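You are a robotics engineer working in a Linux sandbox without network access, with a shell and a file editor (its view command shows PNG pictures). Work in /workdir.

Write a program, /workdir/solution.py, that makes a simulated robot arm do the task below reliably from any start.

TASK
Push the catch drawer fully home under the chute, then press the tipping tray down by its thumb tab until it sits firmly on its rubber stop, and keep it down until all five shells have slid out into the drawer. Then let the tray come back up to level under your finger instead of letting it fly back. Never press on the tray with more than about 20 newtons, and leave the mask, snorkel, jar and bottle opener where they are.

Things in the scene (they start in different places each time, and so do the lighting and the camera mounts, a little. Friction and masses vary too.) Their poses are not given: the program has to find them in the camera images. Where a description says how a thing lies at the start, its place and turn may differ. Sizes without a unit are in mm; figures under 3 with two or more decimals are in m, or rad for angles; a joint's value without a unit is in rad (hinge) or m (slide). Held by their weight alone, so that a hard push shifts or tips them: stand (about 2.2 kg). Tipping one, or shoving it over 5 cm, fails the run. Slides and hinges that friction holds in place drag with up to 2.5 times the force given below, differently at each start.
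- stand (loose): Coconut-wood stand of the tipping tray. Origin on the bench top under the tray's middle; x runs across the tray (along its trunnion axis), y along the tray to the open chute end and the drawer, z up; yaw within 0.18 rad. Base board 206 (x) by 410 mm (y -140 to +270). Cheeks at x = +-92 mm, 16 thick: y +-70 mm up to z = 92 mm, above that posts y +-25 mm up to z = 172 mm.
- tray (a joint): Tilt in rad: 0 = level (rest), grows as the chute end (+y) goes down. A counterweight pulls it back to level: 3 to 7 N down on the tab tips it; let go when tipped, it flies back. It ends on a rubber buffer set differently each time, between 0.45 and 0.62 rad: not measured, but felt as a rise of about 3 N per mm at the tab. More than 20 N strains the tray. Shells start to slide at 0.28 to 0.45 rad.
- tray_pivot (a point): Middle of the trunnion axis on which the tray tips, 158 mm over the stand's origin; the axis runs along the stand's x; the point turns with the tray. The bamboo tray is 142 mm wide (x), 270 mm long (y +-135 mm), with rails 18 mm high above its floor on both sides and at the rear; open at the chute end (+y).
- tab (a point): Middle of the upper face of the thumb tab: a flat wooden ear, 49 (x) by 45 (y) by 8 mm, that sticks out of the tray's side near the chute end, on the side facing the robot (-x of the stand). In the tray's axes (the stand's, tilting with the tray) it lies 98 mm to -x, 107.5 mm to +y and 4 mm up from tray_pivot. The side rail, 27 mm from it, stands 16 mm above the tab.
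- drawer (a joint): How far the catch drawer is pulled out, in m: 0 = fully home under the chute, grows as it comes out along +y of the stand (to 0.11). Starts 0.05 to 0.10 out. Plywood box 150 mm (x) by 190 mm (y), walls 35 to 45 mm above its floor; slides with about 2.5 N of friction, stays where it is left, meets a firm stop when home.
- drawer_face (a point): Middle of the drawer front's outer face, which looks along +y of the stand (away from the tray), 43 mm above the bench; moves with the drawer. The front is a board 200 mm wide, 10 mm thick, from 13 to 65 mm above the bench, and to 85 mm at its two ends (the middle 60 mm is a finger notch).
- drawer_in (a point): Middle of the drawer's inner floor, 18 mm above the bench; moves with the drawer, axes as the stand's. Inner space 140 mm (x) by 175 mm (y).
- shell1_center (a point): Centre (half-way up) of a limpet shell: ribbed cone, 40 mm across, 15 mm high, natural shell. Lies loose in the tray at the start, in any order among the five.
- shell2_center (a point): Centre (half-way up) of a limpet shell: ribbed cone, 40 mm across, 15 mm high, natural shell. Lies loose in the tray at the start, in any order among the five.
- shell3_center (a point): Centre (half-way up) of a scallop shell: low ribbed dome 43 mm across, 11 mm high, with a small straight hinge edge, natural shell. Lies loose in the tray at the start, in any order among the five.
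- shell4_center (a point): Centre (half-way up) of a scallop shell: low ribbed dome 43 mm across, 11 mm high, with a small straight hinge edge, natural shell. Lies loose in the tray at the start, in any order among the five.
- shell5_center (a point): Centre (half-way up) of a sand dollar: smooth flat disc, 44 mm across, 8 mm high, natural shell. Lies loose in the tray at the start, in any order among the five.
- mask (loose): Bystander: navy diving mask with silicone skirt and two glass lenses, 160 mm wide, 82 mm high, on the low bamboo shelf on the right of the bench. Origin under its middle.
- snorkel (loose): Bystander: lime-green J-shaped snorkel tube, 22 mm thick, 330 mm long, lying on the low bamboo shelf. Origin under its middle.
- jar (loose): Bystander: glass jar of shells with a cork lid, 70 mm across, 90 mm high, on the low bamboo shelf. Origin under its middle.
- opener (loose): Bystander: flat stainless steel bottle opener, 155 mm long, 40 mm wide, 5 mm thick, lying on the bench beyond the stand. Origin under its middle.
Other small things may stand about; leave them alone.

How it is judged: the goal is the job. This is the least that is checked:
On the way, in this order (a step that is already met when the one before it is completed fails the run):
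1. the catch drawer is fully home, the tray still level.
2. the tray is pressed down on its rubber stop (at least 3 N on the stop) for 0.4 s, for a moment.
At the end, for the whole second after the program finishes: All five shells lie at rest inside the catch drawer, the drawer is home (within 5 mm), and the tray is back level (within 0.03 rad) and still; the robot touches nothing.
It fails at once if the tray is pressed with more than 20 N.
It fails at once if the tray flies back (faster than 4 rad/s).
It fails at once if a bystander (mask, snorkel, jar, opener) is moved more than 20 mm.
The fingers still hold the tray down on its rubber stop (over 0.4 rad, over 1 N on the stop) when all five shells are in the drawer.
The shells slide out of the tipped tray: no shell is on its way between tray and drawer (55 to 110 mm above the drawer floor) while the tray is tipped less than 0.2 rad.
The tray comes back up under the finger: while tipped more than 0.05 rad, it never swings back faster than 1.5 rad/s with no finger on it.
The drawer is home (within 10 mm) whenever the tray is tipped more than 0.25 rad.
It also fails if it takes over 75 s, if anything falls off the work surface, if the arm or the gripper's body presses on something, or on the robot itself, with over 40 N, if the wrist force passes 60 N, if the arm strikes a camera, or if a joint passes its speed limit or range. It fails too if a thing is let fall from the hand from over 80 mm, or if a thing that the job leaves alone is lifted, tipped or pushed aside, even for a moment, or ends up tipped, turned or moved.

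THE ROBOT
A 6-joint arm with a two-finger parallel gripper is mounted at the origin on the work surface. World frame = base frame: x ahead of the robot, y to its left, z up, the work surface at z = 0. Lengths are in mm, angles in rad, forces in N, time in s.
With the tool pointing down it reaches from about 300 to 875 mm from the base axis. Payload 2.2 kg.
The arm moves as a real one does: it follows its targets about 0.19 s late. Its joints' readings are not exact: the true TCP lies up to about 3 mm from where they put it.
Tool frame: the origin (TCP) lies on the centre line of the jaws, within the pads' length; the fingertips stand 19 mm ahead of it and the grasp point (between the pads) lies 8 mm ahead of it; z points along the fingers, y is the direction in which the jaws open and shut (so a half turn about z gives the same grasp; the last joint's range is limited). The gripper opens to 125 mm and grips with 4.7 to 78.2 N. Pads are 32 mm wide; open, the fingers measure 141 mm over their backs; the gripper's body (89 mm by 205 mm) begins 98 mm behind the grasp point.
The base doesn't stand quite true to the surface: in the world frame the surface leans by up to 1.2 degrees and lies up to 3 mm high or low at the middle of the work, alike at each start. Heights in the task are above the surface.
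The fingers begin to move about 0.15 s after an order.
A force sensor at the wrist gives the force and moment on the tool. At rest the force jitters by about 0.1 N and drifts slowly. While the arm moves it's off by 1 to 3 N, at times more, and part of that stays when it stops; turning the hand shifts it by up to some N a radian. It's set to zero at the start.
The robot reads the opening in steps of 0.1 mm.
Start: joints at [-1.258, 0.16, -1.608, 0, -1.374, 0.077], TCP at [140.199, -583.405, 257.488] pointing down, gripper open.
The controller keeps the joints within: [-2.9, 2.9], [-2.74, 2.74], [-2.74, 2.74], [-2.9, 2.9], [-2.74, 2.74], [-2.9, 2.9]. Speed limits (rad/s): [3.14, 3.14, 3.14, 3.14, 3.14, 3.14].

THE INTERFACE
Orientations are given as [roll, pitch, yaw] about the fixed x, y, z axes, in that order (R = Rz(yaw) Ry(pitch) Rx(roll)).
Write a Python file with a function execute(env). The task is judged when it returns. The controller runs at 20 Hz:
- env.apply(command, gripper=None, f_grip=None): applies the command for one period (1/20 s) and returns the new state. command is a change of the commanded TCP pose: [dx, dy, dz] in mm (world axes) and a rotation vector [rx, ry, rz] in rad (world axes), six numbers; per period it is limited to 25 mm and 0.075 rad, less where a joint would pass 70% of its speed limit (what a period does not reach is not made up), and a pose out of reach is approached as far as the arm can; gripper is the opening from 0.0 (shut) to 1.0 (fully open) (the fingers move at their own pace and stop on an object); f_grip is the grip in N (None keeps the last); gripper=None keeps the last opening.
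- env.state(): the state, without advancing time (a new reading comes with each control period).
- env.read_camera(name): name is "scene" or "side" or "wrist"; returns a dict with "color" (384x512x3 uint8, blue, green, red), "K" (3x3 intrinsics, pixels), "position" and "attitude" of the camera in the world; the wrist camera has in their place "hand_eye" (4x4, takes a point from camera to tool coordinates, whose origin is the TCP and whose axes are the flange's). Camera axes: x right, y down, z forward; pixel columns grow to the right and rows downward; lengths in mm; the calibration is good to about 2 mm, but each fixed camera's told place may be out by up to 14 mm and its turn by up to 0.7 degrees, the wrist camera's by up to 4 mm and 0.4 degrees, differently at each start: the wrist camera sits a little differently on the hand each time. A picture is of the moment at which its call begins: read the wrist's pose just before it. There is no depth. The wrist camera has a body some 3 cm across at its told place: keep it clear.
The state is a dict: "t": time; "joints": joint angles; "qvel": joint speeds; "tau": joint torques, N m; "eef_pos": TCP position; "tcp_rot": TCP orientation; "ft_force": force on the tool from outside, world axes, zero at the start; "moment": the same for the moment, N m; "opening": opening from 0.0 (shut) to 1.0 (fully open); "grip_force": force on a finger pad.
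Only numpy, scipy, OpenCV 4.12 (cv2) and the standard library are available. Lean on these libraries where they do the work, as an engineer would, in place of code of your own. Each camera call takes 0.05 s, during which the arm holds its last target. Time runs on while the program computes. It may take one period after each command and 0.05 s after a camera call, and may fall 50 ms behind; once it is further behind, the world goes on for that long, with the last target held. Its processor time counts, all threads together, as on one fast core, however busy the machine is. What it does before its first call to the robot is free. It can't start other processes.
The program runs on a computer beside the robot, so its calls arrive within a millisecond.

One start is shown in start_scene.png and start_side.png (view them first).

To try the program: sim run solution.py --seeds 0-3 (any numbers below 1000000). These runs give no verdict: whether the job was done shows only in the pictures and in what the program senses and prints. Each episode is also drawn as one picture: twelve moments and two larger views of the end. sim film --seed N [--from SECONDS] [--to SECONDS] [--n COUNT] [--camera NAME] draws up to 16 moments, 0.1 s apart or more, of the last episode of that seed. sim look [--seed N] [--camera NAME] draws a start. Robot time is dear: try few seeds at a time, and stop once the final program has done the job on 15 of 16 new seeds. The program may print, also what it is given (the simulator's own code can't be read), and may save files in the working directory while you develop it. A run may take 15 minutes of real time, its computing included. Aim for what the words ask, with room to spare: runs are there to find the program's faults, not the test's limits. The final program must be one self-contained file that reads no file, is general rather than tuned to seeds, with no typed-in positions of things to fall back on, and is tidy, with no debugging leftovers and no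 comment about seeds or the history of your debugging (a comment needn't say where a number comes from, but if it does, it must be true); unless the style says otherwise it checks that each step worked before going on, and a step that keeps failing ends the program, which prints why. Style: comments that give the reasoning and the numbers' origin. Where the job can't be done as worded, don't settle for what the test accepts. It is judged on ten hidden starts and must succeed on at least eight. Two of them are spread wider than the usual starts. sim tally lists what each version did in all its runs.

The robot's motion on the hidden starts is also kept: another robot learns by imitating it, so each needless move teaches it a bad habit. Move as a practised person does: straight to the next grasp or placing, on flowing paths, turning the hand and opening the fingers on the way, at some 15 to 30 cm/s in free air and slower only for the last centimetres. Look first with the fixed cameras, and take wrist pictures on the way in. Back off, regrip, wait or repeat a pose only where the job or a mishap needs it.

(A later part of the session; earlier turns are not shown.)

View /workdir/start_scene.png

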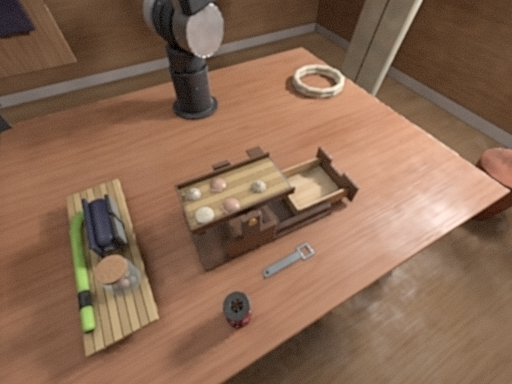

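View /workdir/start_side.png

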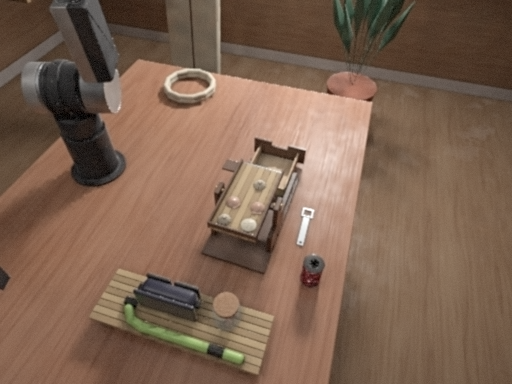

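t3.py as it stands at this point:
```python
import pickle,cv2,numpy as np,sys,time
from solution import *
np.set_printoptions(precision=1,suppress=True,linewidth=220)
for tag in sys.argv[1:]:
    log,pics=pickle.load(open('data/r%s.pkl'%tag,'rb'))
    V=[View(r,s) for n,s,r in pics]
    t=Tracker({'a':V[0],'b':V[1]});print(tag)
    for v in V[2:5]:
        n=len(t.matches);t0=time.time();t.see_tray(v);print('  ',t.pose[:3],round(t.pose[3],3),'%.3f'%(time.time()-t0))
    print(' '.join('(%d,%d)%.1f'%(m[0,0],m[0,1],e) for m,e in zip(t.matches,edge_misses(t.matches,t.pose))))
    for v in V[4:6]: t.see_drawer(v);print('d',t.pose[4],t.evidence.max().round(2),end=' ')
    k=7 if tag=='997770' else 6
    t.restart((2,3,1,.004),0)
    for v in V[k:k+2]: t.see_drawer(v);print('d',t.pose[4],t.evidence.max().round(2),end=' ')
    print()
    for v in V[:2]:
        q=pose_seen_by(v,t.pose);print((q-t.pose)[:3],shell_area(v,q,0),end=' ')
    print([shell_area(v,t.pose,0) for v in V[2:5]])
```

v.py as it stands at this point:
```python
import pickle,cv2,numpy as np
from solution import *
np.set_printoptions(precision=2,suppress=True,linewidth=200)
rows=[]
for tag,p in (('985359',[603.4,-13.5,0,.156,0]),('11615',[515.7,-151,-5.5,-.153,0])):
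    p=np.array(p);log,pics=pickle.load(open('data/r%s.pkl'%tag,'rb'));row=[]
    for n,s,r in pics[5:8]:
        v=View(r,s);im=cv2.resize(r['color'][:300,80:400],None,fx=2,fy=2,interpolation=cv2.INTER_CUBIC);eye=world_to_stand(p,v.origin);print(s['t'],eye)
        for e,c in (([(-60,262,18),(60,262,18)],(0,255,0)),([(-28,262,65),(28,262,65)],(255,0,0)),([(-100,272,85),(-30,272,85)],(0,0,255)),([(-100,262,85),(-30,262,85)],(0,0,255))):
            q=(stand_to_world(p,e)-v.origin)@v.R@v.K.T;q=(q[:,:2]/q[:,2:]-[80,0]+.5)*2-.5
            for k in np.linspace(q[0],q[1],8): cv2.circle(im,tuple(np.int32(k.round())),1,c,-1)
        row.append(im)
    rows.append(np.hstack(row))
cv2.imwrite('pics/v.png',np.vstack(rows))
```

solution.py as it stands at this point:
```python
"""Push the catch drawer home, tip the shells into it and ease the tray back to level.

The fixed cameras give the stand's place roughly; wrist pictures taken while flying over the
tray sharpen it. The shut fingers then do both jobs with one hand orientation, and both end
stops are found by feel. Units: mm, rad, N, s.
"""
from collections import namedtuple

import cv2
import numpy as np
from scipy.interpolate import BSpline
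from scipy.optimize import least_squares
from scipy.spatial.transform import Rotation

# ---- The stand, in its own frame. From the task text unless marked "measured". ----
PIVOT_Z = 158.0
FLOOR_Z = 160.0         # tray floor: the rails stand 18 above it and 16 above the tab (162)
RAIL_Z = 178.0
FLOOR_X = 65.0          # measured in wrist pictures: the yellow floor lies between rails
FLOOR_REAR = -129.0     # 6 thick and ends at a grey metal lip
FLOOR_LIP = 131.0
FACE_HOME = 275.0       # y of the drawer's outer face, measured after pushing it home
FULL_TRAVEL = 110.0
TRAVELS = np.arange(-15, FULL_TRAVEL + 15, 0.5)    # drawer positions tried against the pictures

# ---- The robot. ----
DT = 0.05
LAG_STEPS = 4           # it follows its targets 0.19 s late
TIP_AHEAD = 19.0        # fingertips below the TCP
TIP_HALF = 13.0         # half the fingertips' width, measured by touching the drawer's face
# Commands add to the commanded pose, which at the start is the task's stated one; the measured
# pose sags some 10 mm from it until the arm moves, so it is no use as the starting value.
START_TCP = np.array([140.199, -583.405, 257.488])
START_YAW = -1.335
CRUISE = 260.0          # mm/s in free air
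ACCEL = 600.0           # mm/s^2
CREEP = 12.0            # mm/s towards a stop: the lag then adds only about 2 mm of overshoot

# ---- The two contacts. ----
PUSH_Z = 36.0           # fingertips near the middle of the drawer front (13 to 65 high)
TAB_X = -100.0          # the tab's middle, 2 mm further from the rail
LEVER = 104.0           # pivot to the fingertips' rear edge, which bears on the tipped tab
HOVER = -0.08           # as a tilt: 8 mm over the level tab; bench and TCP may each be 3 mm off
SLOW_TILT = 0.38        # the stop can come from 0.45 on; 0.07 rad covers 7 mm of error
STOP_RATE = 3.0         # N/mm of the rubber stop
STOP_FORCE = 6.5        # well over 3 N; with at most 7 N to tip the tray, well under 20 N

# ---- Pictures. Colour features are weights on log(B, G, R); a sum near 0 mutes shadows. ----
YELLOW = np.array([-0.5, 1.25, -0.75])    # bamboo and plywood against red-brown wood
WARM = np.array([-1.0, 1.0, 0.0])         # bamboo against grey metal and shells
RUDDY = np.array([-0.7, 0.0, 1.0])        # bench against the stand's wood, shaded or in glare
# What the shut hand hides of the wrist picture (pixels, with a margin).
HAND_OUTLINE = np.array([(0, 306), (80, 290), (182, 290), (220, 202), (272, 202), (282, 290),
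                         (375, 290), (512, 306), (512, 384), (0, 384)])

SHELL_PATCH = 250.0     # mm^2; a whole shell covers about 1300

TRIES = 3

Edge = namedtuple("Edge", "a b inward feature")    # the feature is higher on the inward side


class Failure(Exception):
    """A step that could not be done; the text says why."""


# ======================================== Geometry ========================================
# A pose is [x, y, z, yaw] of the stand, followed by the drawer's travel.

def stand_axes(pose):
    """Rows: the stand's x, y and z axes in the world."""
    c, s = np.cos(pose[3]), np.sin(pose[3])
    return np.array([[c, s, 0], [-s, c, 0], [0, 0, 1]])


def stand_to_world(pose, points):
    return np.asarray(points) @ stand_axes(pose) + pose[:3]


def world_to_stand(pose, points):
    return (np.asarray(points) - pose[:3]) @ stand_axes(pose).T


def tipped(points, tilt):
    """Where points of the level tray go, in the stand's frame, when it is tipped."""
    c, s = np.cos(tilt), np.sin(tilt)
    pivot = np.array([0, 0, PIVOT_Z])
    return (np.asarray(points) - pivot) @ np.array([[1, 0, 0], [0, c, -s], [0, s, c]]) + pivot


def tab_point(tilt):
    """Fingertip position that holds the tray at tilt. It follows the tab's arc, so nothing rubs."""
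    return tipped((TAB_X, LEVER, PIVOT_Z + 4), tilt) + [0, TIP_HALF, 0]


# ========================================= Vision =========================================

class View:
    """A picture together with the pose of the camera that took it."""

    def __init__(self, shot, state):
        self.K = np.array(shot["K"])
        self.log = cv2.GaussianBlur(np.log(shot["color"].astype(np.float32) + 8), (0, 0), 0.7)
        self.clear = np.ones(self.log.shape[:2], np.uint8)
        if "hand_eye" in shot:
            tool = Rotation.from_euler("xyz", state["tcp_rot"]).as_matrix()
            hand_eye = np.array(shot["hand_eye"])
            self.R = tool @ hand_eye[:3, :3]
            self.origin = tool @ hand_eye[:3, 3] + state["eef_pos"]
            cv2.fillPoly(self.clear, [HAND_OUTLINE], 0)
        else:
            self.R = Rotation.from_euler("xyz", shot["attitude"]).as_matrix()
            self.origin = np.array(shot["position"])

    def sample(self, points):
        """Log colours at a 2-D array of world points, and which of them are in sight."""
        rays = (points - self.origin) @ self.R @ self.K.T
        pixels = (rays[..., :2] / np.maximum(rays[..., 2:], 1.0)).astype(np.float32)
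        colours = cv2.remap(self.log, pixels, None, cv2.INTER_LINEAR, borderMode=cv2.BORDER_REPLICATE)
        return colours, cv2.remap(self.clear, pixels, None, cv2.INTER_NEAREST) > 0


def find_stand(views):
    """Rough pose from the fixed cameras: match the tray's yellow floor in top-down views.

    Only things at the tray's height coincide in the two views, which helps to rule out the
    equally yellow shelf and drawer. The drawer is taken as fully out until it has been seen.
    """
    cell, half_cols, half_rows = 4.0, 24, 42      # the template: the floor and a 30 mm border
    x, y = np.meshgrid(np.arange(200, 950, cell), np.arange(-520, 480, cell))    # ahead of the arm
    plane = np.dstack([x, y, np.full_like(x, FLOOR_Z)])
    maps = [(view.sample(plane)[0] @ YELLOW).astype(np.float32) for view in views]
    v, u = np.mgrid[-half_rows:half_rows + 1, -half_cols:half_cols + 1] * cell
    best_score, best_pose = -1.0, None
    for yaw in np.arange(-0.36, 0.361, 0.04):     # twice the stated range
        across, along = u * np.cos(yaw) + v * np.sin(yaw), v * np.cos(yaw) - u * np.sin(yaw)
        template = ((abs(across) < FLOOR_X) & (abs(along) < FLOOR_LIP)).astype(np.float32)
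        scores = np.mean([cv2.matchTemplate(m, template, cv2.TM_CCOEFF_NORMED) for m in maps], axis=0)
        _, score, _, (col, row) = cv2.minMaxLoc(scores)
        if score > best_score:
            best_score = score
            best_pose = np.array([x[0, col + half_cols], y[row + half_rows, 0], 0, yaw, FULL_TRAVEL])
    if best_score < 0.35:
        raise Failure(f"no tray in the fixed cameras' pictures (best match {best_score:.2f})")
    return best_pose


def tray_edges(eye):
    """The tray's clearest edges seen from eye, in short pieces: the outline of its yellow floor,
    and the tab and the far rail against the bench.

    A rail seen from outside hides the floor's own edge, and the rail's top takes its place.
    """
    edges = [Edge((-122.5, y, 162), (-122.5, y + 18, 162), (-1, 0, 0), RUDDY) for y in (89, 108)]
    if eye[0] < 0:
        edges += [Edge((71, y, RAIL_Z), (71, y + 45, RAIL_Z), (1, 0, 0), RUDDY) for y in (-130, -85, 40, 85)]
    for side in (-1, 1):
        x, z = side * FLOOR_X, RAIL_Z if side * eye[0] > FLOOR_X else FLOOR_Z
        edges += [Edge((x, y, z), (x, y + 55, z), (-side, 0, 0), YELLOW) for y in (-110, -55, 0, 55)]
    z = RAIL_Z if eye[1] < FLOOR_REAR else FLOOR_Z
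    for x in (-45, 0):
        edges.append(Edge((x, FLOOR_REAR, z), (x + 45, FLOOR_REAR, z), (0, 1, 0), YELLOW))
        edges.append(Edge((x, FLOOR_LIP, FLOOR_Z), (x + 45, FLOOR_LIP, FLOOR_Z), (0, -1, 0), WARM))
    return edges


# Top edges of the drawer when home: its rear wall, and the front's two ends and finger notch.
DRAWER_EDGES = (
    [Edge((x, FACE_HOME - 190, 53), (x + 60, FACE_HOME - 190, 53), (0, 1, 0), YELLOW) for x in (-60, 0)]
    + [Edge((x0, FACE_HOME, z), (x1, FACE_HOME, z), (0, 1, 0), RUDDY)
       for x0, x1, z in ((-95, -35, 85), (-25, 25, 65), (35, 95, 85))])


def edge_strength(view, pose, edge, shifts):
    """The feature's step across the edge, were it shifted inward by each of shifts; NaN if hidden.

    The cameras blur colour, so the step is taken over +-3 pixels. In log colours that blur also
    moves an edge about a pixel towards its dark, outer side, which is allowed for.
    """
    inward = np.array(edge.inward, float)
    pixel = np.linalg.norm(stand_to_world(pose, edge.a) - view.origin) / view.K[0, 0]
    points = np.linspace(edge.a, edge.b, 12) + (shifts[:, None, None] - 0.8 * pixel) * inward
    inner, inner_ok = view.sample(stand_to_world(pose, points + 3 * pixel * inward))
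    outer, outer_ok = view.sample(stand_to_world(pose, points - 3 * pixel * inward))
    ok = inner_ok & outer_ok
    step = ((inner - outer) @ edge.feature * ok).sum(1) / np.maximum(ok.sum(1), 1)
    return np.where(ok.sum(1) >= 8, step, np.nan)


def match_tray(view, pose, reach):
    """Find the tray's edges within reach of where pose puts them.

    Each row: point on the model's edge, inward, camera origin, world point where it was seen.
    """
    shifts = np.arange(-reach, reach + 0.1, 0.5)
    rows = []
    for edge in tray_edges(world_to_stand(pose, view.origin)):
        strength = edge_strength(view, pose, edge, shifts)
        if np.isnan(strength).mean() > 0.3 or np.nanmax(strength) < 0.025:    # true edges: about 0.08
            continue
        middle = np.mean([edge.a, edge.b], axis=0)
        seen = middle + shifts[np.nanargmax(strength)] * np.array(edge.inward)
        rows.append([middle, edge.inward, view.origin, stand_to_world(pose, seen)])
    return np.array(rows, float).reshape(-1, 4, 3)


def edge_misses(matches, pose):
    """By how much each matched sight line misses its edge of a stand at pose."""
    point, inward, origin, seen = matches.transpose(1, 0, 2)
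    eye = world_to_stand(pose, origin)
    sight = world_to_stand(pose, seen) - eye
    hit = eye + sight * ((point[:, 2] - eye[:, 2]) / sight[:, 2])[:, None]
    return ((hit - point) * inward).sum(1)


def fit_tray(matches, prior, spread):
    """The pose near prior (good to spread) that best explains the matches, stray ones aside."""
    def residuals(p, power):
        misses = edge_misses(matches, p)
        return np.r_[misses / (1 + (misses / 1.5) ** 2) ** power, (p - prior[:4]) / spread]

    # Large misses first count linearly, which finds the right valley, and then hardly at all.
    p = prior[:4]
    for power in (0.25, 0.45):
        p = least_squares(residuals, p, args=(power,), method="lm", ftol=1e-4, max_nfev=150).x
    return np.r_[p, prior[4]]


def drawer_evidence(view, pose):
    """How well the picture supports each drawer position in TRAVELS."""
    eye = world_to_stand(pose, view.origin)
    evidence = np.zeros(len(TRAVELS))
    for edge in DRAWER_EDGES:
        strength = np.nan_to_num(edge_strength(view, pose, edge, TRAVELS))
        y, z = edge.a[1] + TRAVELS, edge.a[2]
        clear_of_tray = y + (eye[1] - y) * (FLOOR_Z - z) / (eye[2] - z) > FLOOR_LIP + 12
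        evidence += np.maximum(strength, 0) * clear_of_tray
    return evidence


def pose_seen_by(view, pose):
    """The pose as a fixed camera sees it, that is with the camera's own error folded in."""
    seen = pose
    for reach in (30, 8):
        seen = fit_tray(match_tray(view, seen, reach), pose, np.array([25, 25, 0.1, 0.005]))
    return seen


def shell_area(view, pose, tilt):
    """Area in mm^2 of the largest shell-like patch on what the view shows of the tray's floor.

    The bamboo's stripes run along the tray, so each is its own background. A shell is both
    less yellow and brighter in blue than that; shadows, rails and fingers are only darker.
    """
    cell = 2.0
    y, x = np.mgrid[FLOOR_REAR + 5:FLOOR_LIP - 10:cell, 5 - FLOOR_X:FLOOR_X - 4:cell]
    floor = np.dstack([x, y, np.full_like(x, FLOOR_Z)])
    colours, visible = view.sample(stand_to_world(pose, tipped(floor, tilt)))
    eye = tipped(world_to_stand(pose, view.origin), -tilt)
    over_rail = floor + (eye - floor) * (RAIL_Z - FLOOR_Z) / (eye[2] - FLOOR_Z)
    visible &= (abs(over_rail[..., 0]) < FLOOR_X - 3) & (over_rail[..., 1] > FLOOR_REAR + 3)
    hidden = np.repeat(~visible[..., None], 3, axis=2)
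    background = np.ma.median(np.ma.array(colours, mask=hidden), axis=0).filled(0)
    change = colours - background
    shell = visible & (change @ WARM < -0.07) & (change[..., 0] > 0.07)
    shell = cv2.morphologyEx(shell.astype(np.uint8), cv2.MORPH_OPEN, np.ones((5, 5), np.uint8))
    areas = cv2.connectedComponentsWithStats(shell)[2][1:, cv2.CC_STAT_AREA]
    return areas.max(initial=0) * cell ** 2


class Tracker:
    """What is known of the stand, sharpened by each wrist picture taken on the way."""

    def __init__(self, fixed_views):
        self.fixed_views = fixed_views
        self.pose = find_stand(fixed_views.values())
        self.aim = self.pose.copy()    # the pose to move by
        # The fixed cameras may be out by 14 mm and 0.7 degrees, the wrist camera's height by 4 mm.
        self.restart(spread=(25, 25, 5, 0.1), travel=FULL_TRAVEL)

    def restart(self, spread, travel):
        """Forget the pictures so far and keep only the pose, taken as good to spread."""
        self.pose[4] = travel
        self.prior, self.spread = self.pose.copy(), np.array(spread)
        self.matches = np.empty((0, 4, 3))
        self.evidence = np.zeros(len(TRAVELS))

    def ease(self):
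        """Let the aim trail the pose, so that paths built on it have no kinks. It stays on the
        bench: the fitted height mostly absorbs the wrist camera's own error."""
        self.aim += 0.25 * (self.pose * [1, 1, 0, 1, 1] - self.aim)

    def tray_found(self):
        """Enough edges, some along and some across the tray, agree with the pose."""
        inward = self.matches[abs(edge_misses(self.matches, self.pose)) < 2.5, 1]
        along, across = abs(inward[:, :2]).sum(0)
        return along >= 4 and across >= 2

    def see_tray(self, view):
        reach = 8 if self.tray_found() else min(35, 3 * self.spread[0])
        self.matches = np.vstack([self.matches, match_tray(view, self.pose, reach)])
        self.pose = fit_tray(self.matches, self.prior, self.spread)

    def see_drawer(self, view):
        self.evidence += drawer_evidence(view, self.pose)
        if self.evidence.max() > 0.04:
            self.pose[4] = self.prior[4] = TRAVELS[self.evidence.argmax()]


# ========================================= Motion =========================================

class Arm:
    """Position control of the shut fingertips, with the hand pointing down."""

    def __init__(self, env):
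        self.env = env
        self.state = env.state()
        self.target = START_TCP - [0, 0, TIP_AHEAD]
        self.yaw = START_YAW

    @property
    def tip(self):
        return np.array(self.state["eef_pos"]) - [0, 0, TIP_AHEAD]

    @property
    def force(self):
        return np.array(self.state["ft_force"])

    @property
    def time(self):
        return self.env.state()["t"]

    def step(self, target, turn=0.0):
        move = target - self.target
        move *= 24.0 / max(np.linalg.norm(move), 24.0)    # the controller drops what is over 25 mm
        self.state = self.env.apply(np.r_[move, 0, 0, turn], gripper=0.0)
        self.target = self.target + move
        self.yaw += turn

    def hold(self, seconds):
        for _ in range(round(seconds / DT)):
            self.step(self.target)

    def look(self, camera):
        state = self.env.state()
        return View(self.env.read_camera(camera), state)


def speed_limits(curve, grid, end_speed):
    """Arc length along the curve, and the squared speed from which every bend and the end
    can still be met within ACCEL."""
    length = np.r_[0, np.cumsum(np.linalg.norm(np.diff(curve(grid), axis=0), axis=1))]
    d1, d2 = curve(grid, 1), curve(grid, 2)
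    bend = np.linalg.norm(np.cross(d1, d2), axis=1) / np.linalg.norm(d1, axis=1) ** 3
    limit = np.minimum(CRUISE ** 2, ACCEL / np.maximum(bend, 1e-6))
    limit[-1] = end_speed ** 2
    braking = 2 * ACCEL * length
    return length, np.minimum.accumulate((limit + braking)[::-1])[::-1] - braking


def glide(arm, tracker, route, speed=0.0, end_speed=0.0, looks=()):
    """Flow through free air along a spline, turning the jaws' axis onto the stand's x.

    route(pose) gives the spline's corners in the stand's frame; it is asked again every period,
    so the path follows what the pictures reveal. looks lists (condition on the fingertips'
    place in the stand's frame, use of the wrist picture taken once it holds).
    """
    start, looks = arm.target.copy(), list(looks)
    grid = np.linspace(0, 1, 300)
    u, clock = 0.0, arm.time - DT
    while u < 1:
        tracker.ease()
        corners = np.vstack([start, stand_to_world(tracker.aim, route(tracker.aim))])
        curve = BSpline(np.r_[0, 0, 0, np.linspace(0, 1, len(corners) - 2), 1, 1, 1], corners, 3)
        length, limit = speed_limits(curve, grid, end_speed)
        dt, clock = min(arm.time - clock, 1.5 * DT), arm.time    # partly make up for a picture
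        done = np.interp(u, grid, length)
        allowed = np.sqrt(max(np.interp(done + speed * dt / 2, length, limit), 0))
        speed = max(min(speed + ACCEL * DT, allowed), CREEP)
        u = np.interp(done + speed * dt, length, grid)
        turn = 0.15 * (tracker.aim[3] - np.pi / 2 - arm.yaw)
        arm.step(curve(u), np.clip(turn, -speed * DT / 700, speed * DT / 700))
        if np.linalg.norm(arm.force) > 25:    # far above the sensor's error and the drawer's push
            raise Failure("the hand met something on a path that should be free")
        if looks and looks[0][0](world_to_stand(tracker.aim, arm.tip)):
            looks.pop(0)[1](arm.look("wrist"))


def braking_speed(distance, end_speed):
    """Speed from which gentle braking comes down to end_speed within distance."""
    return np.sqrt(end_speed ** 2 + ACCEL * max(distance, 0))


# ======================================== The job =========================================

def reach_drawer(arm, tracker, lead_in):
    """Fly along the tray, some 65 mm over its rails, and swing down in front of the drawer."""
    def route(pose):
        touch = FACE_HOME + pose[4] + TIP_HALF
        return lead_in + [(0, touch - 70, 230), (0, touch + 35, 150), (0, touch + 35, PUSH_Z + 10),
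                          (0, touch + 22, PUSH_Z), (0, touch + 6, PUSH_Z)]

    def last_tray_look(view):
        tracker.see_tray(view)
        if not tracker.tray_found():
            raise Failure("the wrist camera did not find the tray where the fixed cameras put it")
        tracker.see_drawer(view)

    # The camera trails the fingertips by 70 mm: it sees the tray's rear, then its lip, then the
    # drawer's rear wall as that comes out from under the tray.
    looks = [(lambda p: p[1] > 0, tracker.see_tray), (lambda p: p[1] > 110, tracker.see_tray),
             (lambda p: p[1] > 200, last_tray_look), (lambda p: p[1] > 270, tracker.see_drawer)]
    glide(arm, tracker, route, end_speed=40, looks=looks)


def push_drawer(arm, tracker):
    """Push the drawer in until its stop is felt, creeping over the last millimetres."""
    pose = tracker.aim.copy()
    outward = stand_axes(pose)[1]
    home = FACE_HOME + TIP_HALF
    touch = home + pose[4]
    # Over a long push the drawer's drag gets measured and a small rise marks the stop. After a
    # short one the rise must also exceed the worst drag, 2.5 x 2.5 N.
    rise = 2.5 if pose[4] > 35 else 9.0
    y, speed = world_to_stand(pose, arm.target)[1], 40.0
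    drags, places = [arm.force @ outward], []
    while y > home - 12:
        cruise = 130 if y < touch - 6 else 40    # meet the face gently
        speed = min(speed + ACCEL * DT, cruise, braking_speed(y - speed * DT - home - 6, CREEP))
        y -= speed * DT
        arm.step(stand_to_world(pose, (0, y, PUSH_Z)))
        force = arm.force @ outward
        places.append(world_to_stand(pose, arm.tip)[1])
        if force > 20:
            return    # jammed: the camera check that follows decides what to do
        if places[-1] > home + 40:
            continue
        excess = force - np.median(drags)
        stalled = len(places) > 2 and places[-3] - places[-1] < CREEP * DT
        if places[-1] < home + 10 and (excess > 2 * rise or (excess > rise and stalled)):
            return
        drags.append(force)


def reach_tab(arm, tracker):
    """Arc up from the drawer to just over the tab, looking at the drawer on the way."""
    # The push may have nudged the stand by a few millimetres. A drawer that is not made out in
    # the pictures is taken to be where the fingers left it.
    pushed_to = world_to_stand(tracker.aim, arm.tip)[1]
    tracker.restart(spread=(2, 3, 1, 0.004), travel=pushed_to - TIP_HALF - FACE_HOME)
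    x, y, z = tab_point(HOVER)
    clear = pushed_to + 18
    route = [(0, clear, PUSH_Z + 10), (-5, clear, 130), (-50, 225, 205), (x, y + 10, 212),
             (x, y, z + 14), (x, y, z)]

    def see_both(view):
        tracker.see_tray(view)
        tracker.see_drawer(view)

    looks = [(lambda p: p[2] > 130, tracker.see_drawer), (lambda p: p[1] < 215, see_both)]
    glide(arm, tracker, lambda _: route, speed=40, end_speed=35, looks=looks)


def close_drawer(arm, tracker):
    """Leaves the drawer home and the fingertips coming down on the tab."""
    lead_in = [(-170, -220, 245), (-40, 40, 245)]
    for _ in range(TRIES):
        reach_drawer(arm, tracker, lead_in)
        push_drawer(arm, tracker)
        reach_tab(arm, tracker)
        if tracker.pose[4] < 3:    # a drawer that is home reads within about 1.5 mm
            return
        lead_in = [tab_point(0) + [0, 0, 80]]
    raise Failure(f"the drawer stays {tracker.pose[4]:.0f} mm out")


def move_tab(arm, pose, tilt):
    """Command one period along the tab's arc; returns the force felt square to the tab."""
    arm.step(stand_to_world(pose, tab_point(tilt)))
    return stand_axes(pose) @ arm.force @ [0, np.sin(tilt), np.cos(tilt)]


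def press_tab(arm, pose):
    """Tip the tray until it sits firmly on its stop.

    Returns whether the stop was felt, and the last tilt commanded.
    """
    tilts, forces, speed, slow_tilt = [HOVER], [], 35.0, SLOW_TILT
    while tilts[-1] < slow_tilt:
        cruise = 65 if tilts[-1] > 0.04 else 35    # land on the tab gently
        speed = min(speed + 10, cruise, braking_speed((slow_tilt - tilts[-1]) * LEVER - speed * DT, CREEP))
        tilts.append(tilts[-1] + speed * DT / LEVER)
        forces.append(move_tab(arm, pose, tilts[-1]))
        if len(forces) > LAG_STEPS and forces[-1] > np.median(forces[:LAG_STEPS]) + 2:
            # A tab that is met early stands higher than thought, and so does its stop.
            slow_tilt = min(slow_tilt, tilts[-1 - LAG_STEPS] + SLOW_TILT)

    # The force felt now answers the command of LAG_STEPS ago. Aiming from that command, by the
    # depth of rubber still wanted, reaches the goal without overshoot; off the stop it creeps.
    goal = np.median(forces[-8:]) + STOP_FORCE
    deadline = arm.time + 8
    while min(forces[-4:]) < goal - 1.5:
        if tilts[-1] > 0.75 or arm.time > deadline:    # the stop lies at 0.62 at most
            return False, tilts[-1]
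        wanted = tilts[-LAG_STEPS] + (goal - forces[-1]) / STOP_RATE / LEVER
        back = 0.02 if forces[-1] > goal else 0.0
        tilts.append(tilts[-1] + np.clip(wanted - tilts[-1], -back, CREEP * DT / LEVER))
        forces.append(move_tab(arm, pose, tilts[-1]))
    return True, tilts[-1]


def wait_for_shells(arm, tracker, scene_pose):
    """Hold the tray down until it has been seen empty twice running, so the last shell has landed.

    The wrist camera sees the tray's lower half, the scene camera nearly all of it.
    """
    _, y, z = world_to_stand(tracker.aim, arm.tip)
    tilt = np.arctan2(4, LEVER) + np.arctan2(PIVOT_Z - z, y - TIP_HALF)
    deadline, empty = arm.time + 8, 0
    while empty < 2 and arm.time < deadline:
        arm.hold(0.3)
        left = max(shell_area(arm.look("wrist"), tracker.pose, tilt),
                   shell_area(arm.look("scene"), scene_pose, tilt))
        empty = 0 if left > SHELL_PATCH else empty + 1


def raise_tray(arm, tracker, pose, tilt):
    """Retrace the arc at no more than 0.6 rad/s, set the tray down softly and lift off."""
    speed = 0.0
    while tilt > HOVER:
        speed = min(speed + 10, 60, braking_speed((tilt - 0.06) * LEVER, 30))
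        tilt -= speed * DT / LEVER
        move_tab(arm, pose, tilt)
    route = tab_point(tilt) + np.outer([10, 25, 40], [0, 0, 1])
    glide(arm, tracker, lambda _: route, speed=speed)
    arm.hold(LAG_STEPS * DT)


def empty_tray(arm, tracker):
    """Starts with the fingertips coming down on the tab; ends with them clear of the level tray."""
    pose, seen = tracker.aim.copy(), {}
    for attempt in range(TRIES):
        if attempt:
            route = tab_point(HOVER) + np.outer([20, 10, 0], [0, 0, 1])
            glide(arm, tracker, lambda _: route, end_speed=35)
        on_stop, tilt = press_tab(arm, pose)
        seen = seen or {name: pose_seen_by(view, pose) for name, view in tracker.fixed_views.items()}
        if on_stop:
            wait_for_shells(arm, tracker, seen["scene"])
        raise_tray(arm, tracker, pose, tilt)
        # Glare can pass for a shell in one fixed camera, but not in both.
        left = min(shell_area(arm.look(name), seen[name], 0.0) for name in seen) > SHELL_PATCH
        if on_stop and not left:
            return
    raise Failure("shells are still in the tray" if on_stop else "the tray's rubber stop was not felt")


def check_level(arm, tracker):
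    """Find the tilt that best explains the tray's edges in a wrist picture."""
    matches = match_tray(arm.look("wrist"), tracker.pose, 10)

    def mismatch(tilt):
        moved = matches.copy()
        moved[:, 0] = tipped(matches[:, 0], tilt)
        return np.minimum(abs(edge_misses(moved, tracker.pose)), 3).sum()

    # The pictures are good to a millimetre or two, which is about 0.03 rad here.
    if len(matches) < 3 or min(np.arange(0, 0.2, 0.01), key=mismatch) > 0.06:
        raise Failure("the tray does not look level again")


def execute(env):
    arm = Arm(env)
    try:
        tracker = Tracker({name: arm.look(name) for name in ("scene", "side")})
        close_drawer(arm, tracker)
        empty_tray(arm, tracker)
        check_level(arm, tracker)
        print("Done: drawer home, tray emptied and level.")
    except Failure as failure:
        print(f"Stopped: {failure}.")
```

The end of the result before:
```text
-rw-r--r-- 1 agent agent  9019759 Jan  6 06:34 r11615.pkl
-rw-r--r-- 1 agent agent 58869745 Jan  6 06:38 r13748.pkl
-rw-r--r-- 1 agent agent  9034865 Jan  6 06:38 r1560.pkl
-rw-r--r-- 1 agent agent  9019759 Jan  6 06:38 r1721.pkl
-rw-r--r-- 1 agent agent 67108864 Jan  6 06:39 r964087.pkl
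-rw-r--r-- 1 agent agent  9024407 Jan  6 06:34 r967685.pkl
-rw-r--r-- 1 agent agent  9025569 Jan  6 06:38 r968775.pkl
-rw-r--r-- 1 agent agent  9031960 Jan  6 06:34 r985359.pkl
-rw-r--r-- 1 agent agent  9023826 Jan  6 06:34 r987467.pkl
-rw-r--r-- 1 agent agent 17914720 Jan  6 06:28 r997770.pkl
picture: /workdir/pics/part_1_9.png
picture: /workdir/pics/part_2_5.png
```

```bash
cd /workdir; cat solution.py rec.py > devs.py; cat >> devs.py <<'E'
def push_drawer(arm,t): raise Failure('flyover only')
E
sim run devs.py --seeds 9 | tail -5; python3 t3.py 964087 2>&1 | head -8
cat > v.py <<'E'
import pickle,cv2,numpy as np
log,pics=pickle.load(open('data/r964087.pkl','rb'))
a=[p[2]['color'] for p in pics[2:6]]
log,pics=pickle.load(open('data/r13748.pkl','rb'))
a+=[p[2]['color'] for p in pics if 30<p[1]['t']][:2]
cv2.imwrite('pics/v.png',np.vstack([np.hstack(a[:3]),np.hstack(a[3:])]))
E
python3 v.py
```

View /workdir/pics/v.png

```text
    t=5.35 pose [548.965 -42.313  -3.287  -0.102  41.   ] 29 19 ev 0.29
    Stopped: flyover only.
    TAG 964087
seed 9 drawn, picture: /workdir/pics/film_28_9.png
1 run
964087
   [550.1 -30.5  -4. ] -0.101 0.009
   [550.2 -30.4  -3.7] -0.101 0.008
   [549.  -42.3  -3.3] -0.102 0.008
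(71,-107)-0.2 (71,-62)23.9 (71,62)-0.1 (-65,-82)0.2 (-65,-27)0.2 (65,-82)1.4 (65,-27)0.4 (65,27)1.4 (-22,-129)12.0 (22,-129)22.8 (-122,98)-33.0 (-122,117)-33.5 (71,62)0.6 (71,107)-28.8 (-65,-27)0.5 (-65,27)-0.0 (-65,82)-0.5 (65,-27)-0.7 (65,27)-0.2 (65,82)0.4 (22,131)22.2 (-122,98)-35.0 (-122,117)-35.0 (71,62)0.9 (71,107)-21.7 (-65,82)-0.5 (65,82)-0.4 (-22,131)0.0 (22,131)0.0
d 43.5 0.1 d 41.0 0.29 
[-9.4 19.3  0. ] 1256.0 [-6.4 12.2  0. ] 1228.0 [np.float64(1548.0), np.float64(416.0), np.float64(0.0)]
```

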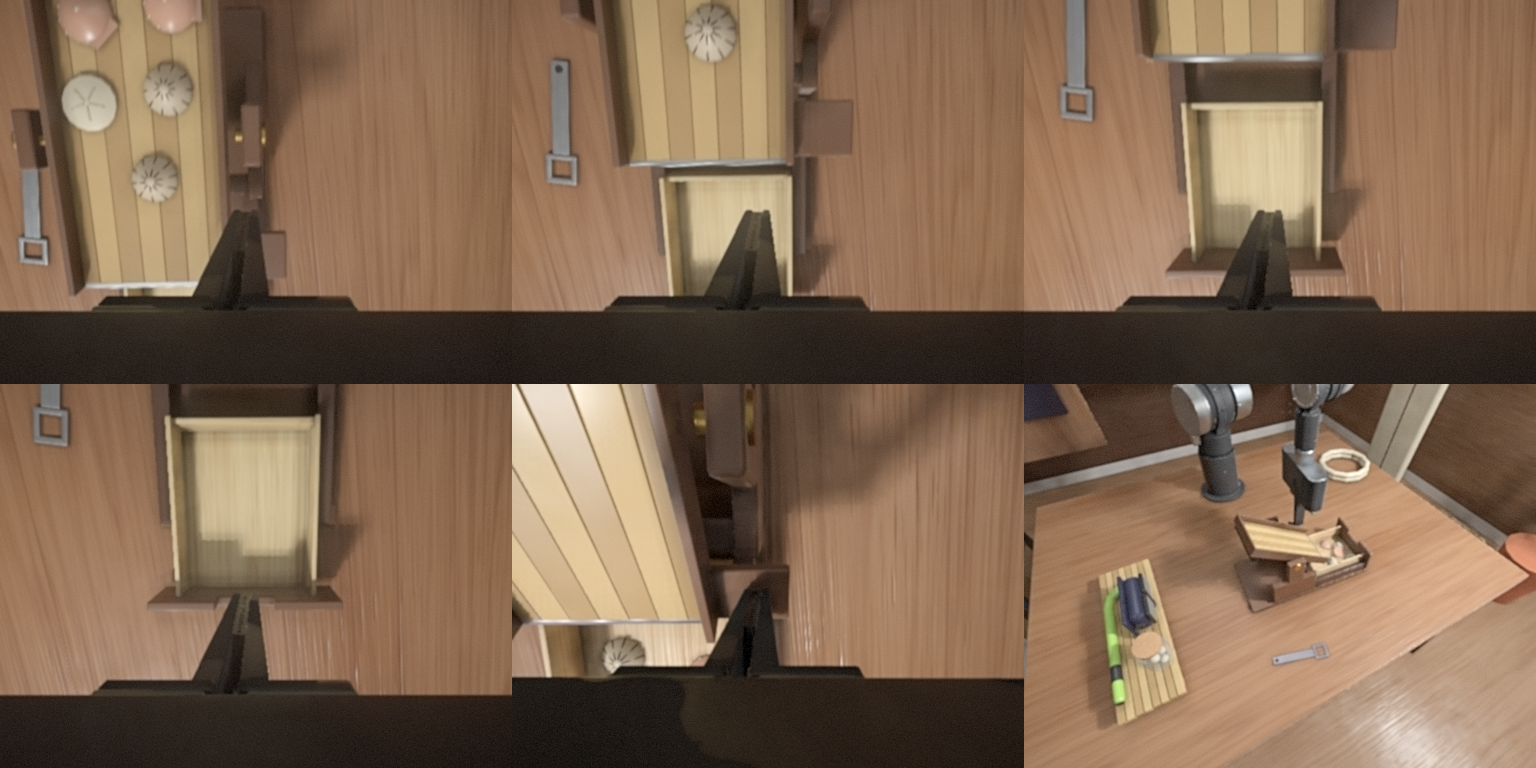

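```bash
cd /workdir; python3 - <<'E'
s=open('solution.py').read()
def R(a,b):
    global s
    assert s.count(a)==1,a
    s=s.replace(a,b)
def B(a,b,t):
    global s
    i=s.index(a);j=s.index(b,i)
    s=s[:i]+t+s[j:]
B("YELLOW = np","# What the shut",'''# least: the weakest step that counts as an edge, about a third of that measured on true ones.
Feature = namedtuple("Feature", "weights least")
YELLOW = Feature(np.array([-0.5, 1.25, -0.75]), 0.025)    # bamboo and plywood against red-brown wood
WARM = Feature(np.array([-1.0, 1.0, 0.0]), 0.1)           # bamboo against grey metal and shells
RUDDY = Feature(np.array([-0.7, 0.0, 1.0]), 0.04)         # bench against the stand, even in glare
''')
R("@ YELLOW)","@ YELLOW.weights)")
R("@ edge.feature *","@ edge.feature.weights *")
R("np.nanmax(strength) < 0.025:    # true edges: about 0.08","np.nanmax(strength) < edge.feature.least:")
R("def match_tray(",'''def slide_onto_tray(views, pose):
    """Shift pose, by up to 70 mm along each of the stand's axes, to where the tray's edges get
    most support from all the views together; single edges are too easily mistaken for shells."""
    shifts = np.arange(-70, 70.1, 1.5)
    support = np.zeros((2, len(shifts)))
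    for view in views:
        for edge in tray_edges(world_to_stand(pose, view.origin)):
            axis = np.argmax(np.abs(edge.inward))
            strength = edge_strength(view, pose, edge, shifts * edge.inward[axis])
            support[axis] += np.clip(np.nan_to_num(strength) / edge.feature.least, 0, 4)
    shift = np.where(support.max(1) > 2, shifts[support.argmax(1)], 0)
    return np.r_[stand_to_world(pose, (*shift, 0)), pose[3:]]


def match_tray(''')
B("    seen = pose\n","\n\ndef shell_area",'''    seen = slide_onto_tray([view], pose)
    return fit_tray(match_tray(view, seen, 8), seen, np.array([5, 5, 0.1, 0.005]))
''')
B("    The bamboo's stripes","    shell = cv2.morph",'''    The bamboo's stripes run along the tray, so each is its own background. A shell is both less
    yellow and brighter in blue than that, over a short stretch; glare spreads further, and
    shadows, rails and fingers are only darker.
    """
    cell = 2.0
    y, x = np.mgrid[FLOOR_REAR + 5:FLOOR_LIP - 10:cell, 5 - FLOOR_X:FLOOR_X - 4:cell]
    floor = np.dstack([x, y, np.full_like(x, FLOOR_Z)])
    colours, visible = view.sample(stand_to_world(pose, tipped(floor, tilt)))
    eye = tipped(world_to_stand(pose, view.origin), -tilt)
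    over_rail = floor + (eye - floor) * (RAIL_Z - FLOOR_Z) / (eye[2] - FLOOR_Z)
    visible &= (abs(over_rail[..., 0]) < FLOOR_X - 3) & (over_rail[..., 1] > FLOOR_REAR + 3)
    shell = visible
    for feature in (-colours @ WARM.weights, colours[..., 0]):
        rise = np.ma.array(feature, mask=~visible)
        rise = (rise - np.ma.median(rise, axis=0)).filled(0)
        shell = shell & (white_tophat(np.maximum(rise, 0), size=(45, 1), mode="constant") > 0.07)
''')
R("from scipy.optimize","from scipy.ndimage import white_tophat\nfrom scipy.optimize")
R("class Tracker:",'''def moved(before, after):
    """Whether something the size of a shell's rim has moved between two views from one place."""
    lit = np.maximum(before.log, after.log).mean(2) > np.log(60)    # dark pixels are too noisy
    return np.sum(lit & (abs(after.log - before.log).mean(2) > 0.2)) > 150


class Tracker:''')
B("        # The fixed cameras may be out","    def ease",'''        self.restart(ROUGH, FULL_TRAVEL)

    def restart(self, spread, travel):
        """Forget the pictures so far and keep only the pose, taken as good to spread."""
        self.pose[4] = travel
        self.prior, self.spread = self.pose.copy(), spread
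        self.views, self.matches = [], np.empty((0, 4, 3))
        self.evidence = np.zeros(len(TRAVELS))

''')
B("    def tray_found","    def see_drawer",'''    def tray_found(self):
        """The tray's sides, its lip and the tab have all been seen where the pose puts them."""
        x, y, _ = self.matches[abs(edge_misses(self.matches, self.pose)) < 2.5, 0].T
        return np.sum(abs(x) >= FLOOR_X) >= 6 and np.sum(y == FLOOR_LIP) >= 2 and np.any(x < TAB_X)

    def see_tray(self, view):
        self.views.append(view)
        if self.spread is ROUGH and not self.tray_found():
            self.pose = slide_onto_tray(self.views, self.pose)
            self.prior[:2] = self.pose[:2]
        for reach in (10, 5):
            self.matches = np.vstack([match_tray(v, self.pose, reach) for v in self.views])
            self.pose = fit_tray(self.matches, self.prior, self.spread, start=self.pose)

''')
R("def fit_tray(matches, prior, spread):","def fit_tray(matches, prior, spread, start):")
R("    p = prior[:4]\n","    p = start[:4]\n")
R("np.array([5, 5, 0.1, 0.005]))","np.array([5, 5, 0.1, 0.005]), start=seen)")
R("TRIES = 3",'''# How well a pose [x, y, z, yaw] is known: from the fixed cameras, which may be out by 14 mm and
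# 0.7 degrees, and from the wrist camera after a push that may have nudged the stand.
ROUGH = np.array([25, 25, 5, 0.1])
NUDGED = np.array([2, 3, 1, 0.004])

TRIES = 3''')
R('''    # The push may have nudged the stand by a few millimetres. A drawer that is not made out in
    # the pictures is taken to be where the fingers left it.
''','''    # A drawer that is not made out in the pictures is taken to be where the fingers left it.
''')
R("tracker.restart(spread=(2, 3, 1, 0.004), travel=pushed_to","tracker.restart(NUDGED, travel=pushed_to")
R('''    # The force felt now''','''    tipping = np.median(forces[-8:])
    if tipping < np.median(forces[:LAG_STEPS]) + 1:    # the tray takes 3 N or more: a miss
        return False, tilts[-1]

    # The force felt now''')
R("goal = np.median(forces[-8:]) + STOP_FORCE","goal = tipping + STOP_FORCE")
B('    """Hold the tray down until',"def raise_tray",'''    """Hold the tray down until the scene camera sees it empty and the wrist camera, which looks
    at the chute and the drawer, sees that the last shell has come to rest."""
    _, y, z = world_to_stand(tracker.aim, arm.tip)
    tilt = np.arctan2(4, LEVER) + np.arctan2(PIVOT_Z - z, y - TIP_HALF)
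    deadline = arm.time + 8
    while arm.time < deadline:
        empty = shell_area(arm.look("scene"), scene_pose, tilt) < SHELL_PATCH
        before = arm.look("wrist")
        arm.hold(0.5)
        if empty and not moved(before, arm.look("wrist")):
            return


''')
R('''            route = tab_point(HOVER) +''','''            tracker.restart(ROUGH, travel=0)
            tracker.see_tray(arm.look("wrist"))
            route = tab_point(HOVER) +''')
R('''    pose, seen = tracker.aim.copy(), {}
''','')
R('''        on_stop, tilt = press_tab(arm, pose)
        seen = seen or {name''','''        pose = tracker.aim.copy()
        on_stop, tilt = press_tab(arm, pose)
        seen = {name''')
open('solution.py','w').write(s)
E
cat > t3.py <<'E'
import pickle,cv2,numpy as np,sys,time,glob
from solution import *
np.set_printoptions(precision=1,suppress=True,linewidth=220)
rng=np.random.default_rng(0)
for f in sorted(glob.glob('data/r*.pkl')):
    log,pics=pickle.load(open(f,'rb'))
    V=[View(r,s) for n,s,r in pics]
    t=Tracker({'a':V[0],'b':V[1]});c=t.pose.copy();T=[]
    for v in V[2:5]:
        t0=time.time();t.see_tray(v);T.append(round(1000*(time.time()-t0)))
    p=t.pose.copy()
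    for v in V[4:6]: t.see_drawer(v)
    print(f,'coarse err',(c-p)[:2],round((c-p)[3],2),p[:3],round(p[3],3),t.tray_found(),len(t.matches),(abs(edge_misses(t.matches,p))<2.5).sum(),T,'d',t.pose[4])
    bad=0;nf=0;worst=0
    for k in range(12):
        t.pose=p+rng.uniform(-1,1,5)*[40,55,0,.07,0];t.pose[2]=0;t.restart(ROUGH,110)
        for v in V[2:5]: t.see_tray(v)
        e=np.linalg.norm(stand_to_world(t.pose,(-100,107,0))[:2]-stand_to_world(p,(-100,107,0))[:2]);worst=max(worst,e);nf+=not t.tray_found()
    p[2]=0
    Q=[pose_seen_by(v,p) for v in V[:2]]
    print('    perturbed worst %.1f notfound %d'%(worst,nf),[(q-p)[:2] for q in Q],'start area',[int(shell_area(v,q,0)) for v,q in zip(V,Q)])
    out=[]
    for (n,s,r),v in list(zip(pics,V))[6:]:
        if n!='wrist':
            _,y,z=world_to_stand(p,s['eef_pos']-[0,0,19]);tilt=max(0,np.arctan2(4,LEVER)+np.arctan2(PIVOT_Z-z,y-TIP_HALF))
            out.append('%s%.2f:%d'%(n[1],tilt,shell_area(v,Q[n=='side'],tilt)))
    print('   ',' '.join(out[:3]+out[-5:]))
    W=[(s,v) for (n,s,r),v in zip(pics,V) if n=='wrist']
    print('    moved',[int(np.sum((np.maximum(a.log,b.log).mean(2)>np.log(60))&(abs(a.log-b.log).mean(2)>.2))) for (s,a),(u,b) in zip(W,W[1:]) if np.linalg.norm(s['eef_pos']-u['eef_pos'])<1][:8])
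E
OMP_NUM_THREADS=1 python3 t3.py
```

```text
data/r11615.pkl coarse err [-16.9   2.9] -0.01 [ 516.9 -150.9   -9.4] -0.154 True 29 29 [15, 22, 31] d 79.0
    perturbed worst 0.2 notfound 0 [array([-11.9,   0.8]), array([-1.8, -8.1])] start area [1304, 856]
    c0.58:0 c0.58:0 c0.00:0 c0.58:0 c0.58:0 c0.00:0 i0.00:0
    moved [56]
data/r13748.pkl coarse err [-7.5 14.1] 0.0 [551.5   1.9  -6.5] -0.084 True 31 31 [14, 22, 32] d 50.5
    perturbed worst 0.2 notfound 0 [array([-0.6,  0.5]), array([-5.8,  2.1])] start area [1272, 1040]
    c0.26:1092 c0.26:1092 c0.26:1088 c0.55:0 c0.55:0 c0.55:0 c0.00:0 i0.00:0
    moved [7, 0, 0, 0, 0, 0, 0, 0]
data/r1560.pkl coarse err [ 6.7 -3.6] -0.02 [585.3 -92.4  -5. ] 0.096 True 29 25 [13, 22, 31] d 91.5
    perturbed worst 0.3 notfound 0 [array([17.6, -4. ]), array([ -0.5, -16.1])] start area [1404, 0]
    c0.58:0 c0.58:0 c0.00:0 c0.58:0 c0.58:0 c0.00:0 i0.00:0
    moved [5]
data/r1721.pkl coarse err [-6.2 11.1] -0.03 [ 502.2 -151.1   -3.3] -0.129 True 31 31 [17, 24, 34] d 61.5
    perturbed worst 0.2 notfound 0 [array([-0.3,  0.9]), array([7.1, 7.1])] start area [1520, 0]
    c0.52:0 c0.52:0 c0.00:0 c0.52:0 c0.52:0 c0.00:0 i0.00:0
    moved [0]
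data/r964087.pkl coarse err [-5.6 54.9] -0.01 [545.6 -78.9  -4.6] -0.109 True 28 28 [16, 24, 21] d 77.5
    perturbed worst 0.2 notfound 0 [array([-8.3,  3.6]), array([-6.5,  0.7])] start area [1228, 1204]
    
    moved []
data/r967685.pkl coarse err [-7.9  9.5] -0.01 [543.9 -57.5  -6.3] -0.154 True 30 26 [15, 24, 33] d 78.5
    perturbed worst 0.2 notfound 0 [array([0.1, 6.6]), array([14.6,  2.5])] start area [1436, 1012]
    c0.54:0 c0.54:0 c0.00:0 c0.54:0 c0.54:0 c0.00:0 i0.00:0
    moved [19]
data/r968775.pkl coarse err [-13.1  18.8] 0.02 [609.1 -50.8  -5.2] -0.098 True 27 24 [13, 23, 31] d 64.0
    perturbed worst 0.3 notfound 0 [array([-7.4,  6.8]), array([-7.9,  0.1])] start area [1328, 0]
    c0.51:0 c0.51:0 c0.00:0 c0.51:0 c0.51:0 c0.00:0 i0.00:0
    moved [0]
data/r985359.pkl coarse err [-0.3  1.8] 0.0 [604.3 -13.8  -3.4] 0.156 True 30 30 [13, 23, 31] d 66.0
    perturbed worst 0.1 notfound 0 [array([ 9.5, -4.1]), array([  1.3, -13. ])] start area [1540, 1144]
    c0.57:0 c0.57:0 c0.00:0 c0.57:0 c0.57:0 c0.00:0 i0.00:0
    moved [0]
data/r987467.pkl coarse err [2.2 4.1] 0.03 [ 613.8 -140.1   -4. ] 0.126 True 29 24 [17, 23, 33] d 62.0
    perturbed worst 0.2 notfound 0 [array([5.7, 3.8]), array([13.6, -6.2])] start area [1276, 368]
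    c0.56:0 c0.56:0 c0.00:0 c0.56:0 c0.56:0 c0.00:0 i0.00:0
    moved [51]
data/r997770.pkl coarse err [-15.4   2.2] 0.02 [563.4 -86.2  -3.8] -0.178 True 31 31 [12, 22, 29] d 89.0
    perturbed worst 0.2 notfound 0 [array([-14.1,  -1.1]), array([-4.2, -6.1])] start area [1504, 100]
    c0.52:0 i0.52:0 c0.52:0 i0.52:0 c0.52:0 i0.52:0 c0.00:0 i0.00:0
    moved [54, 171, 71, 1, 0]
```

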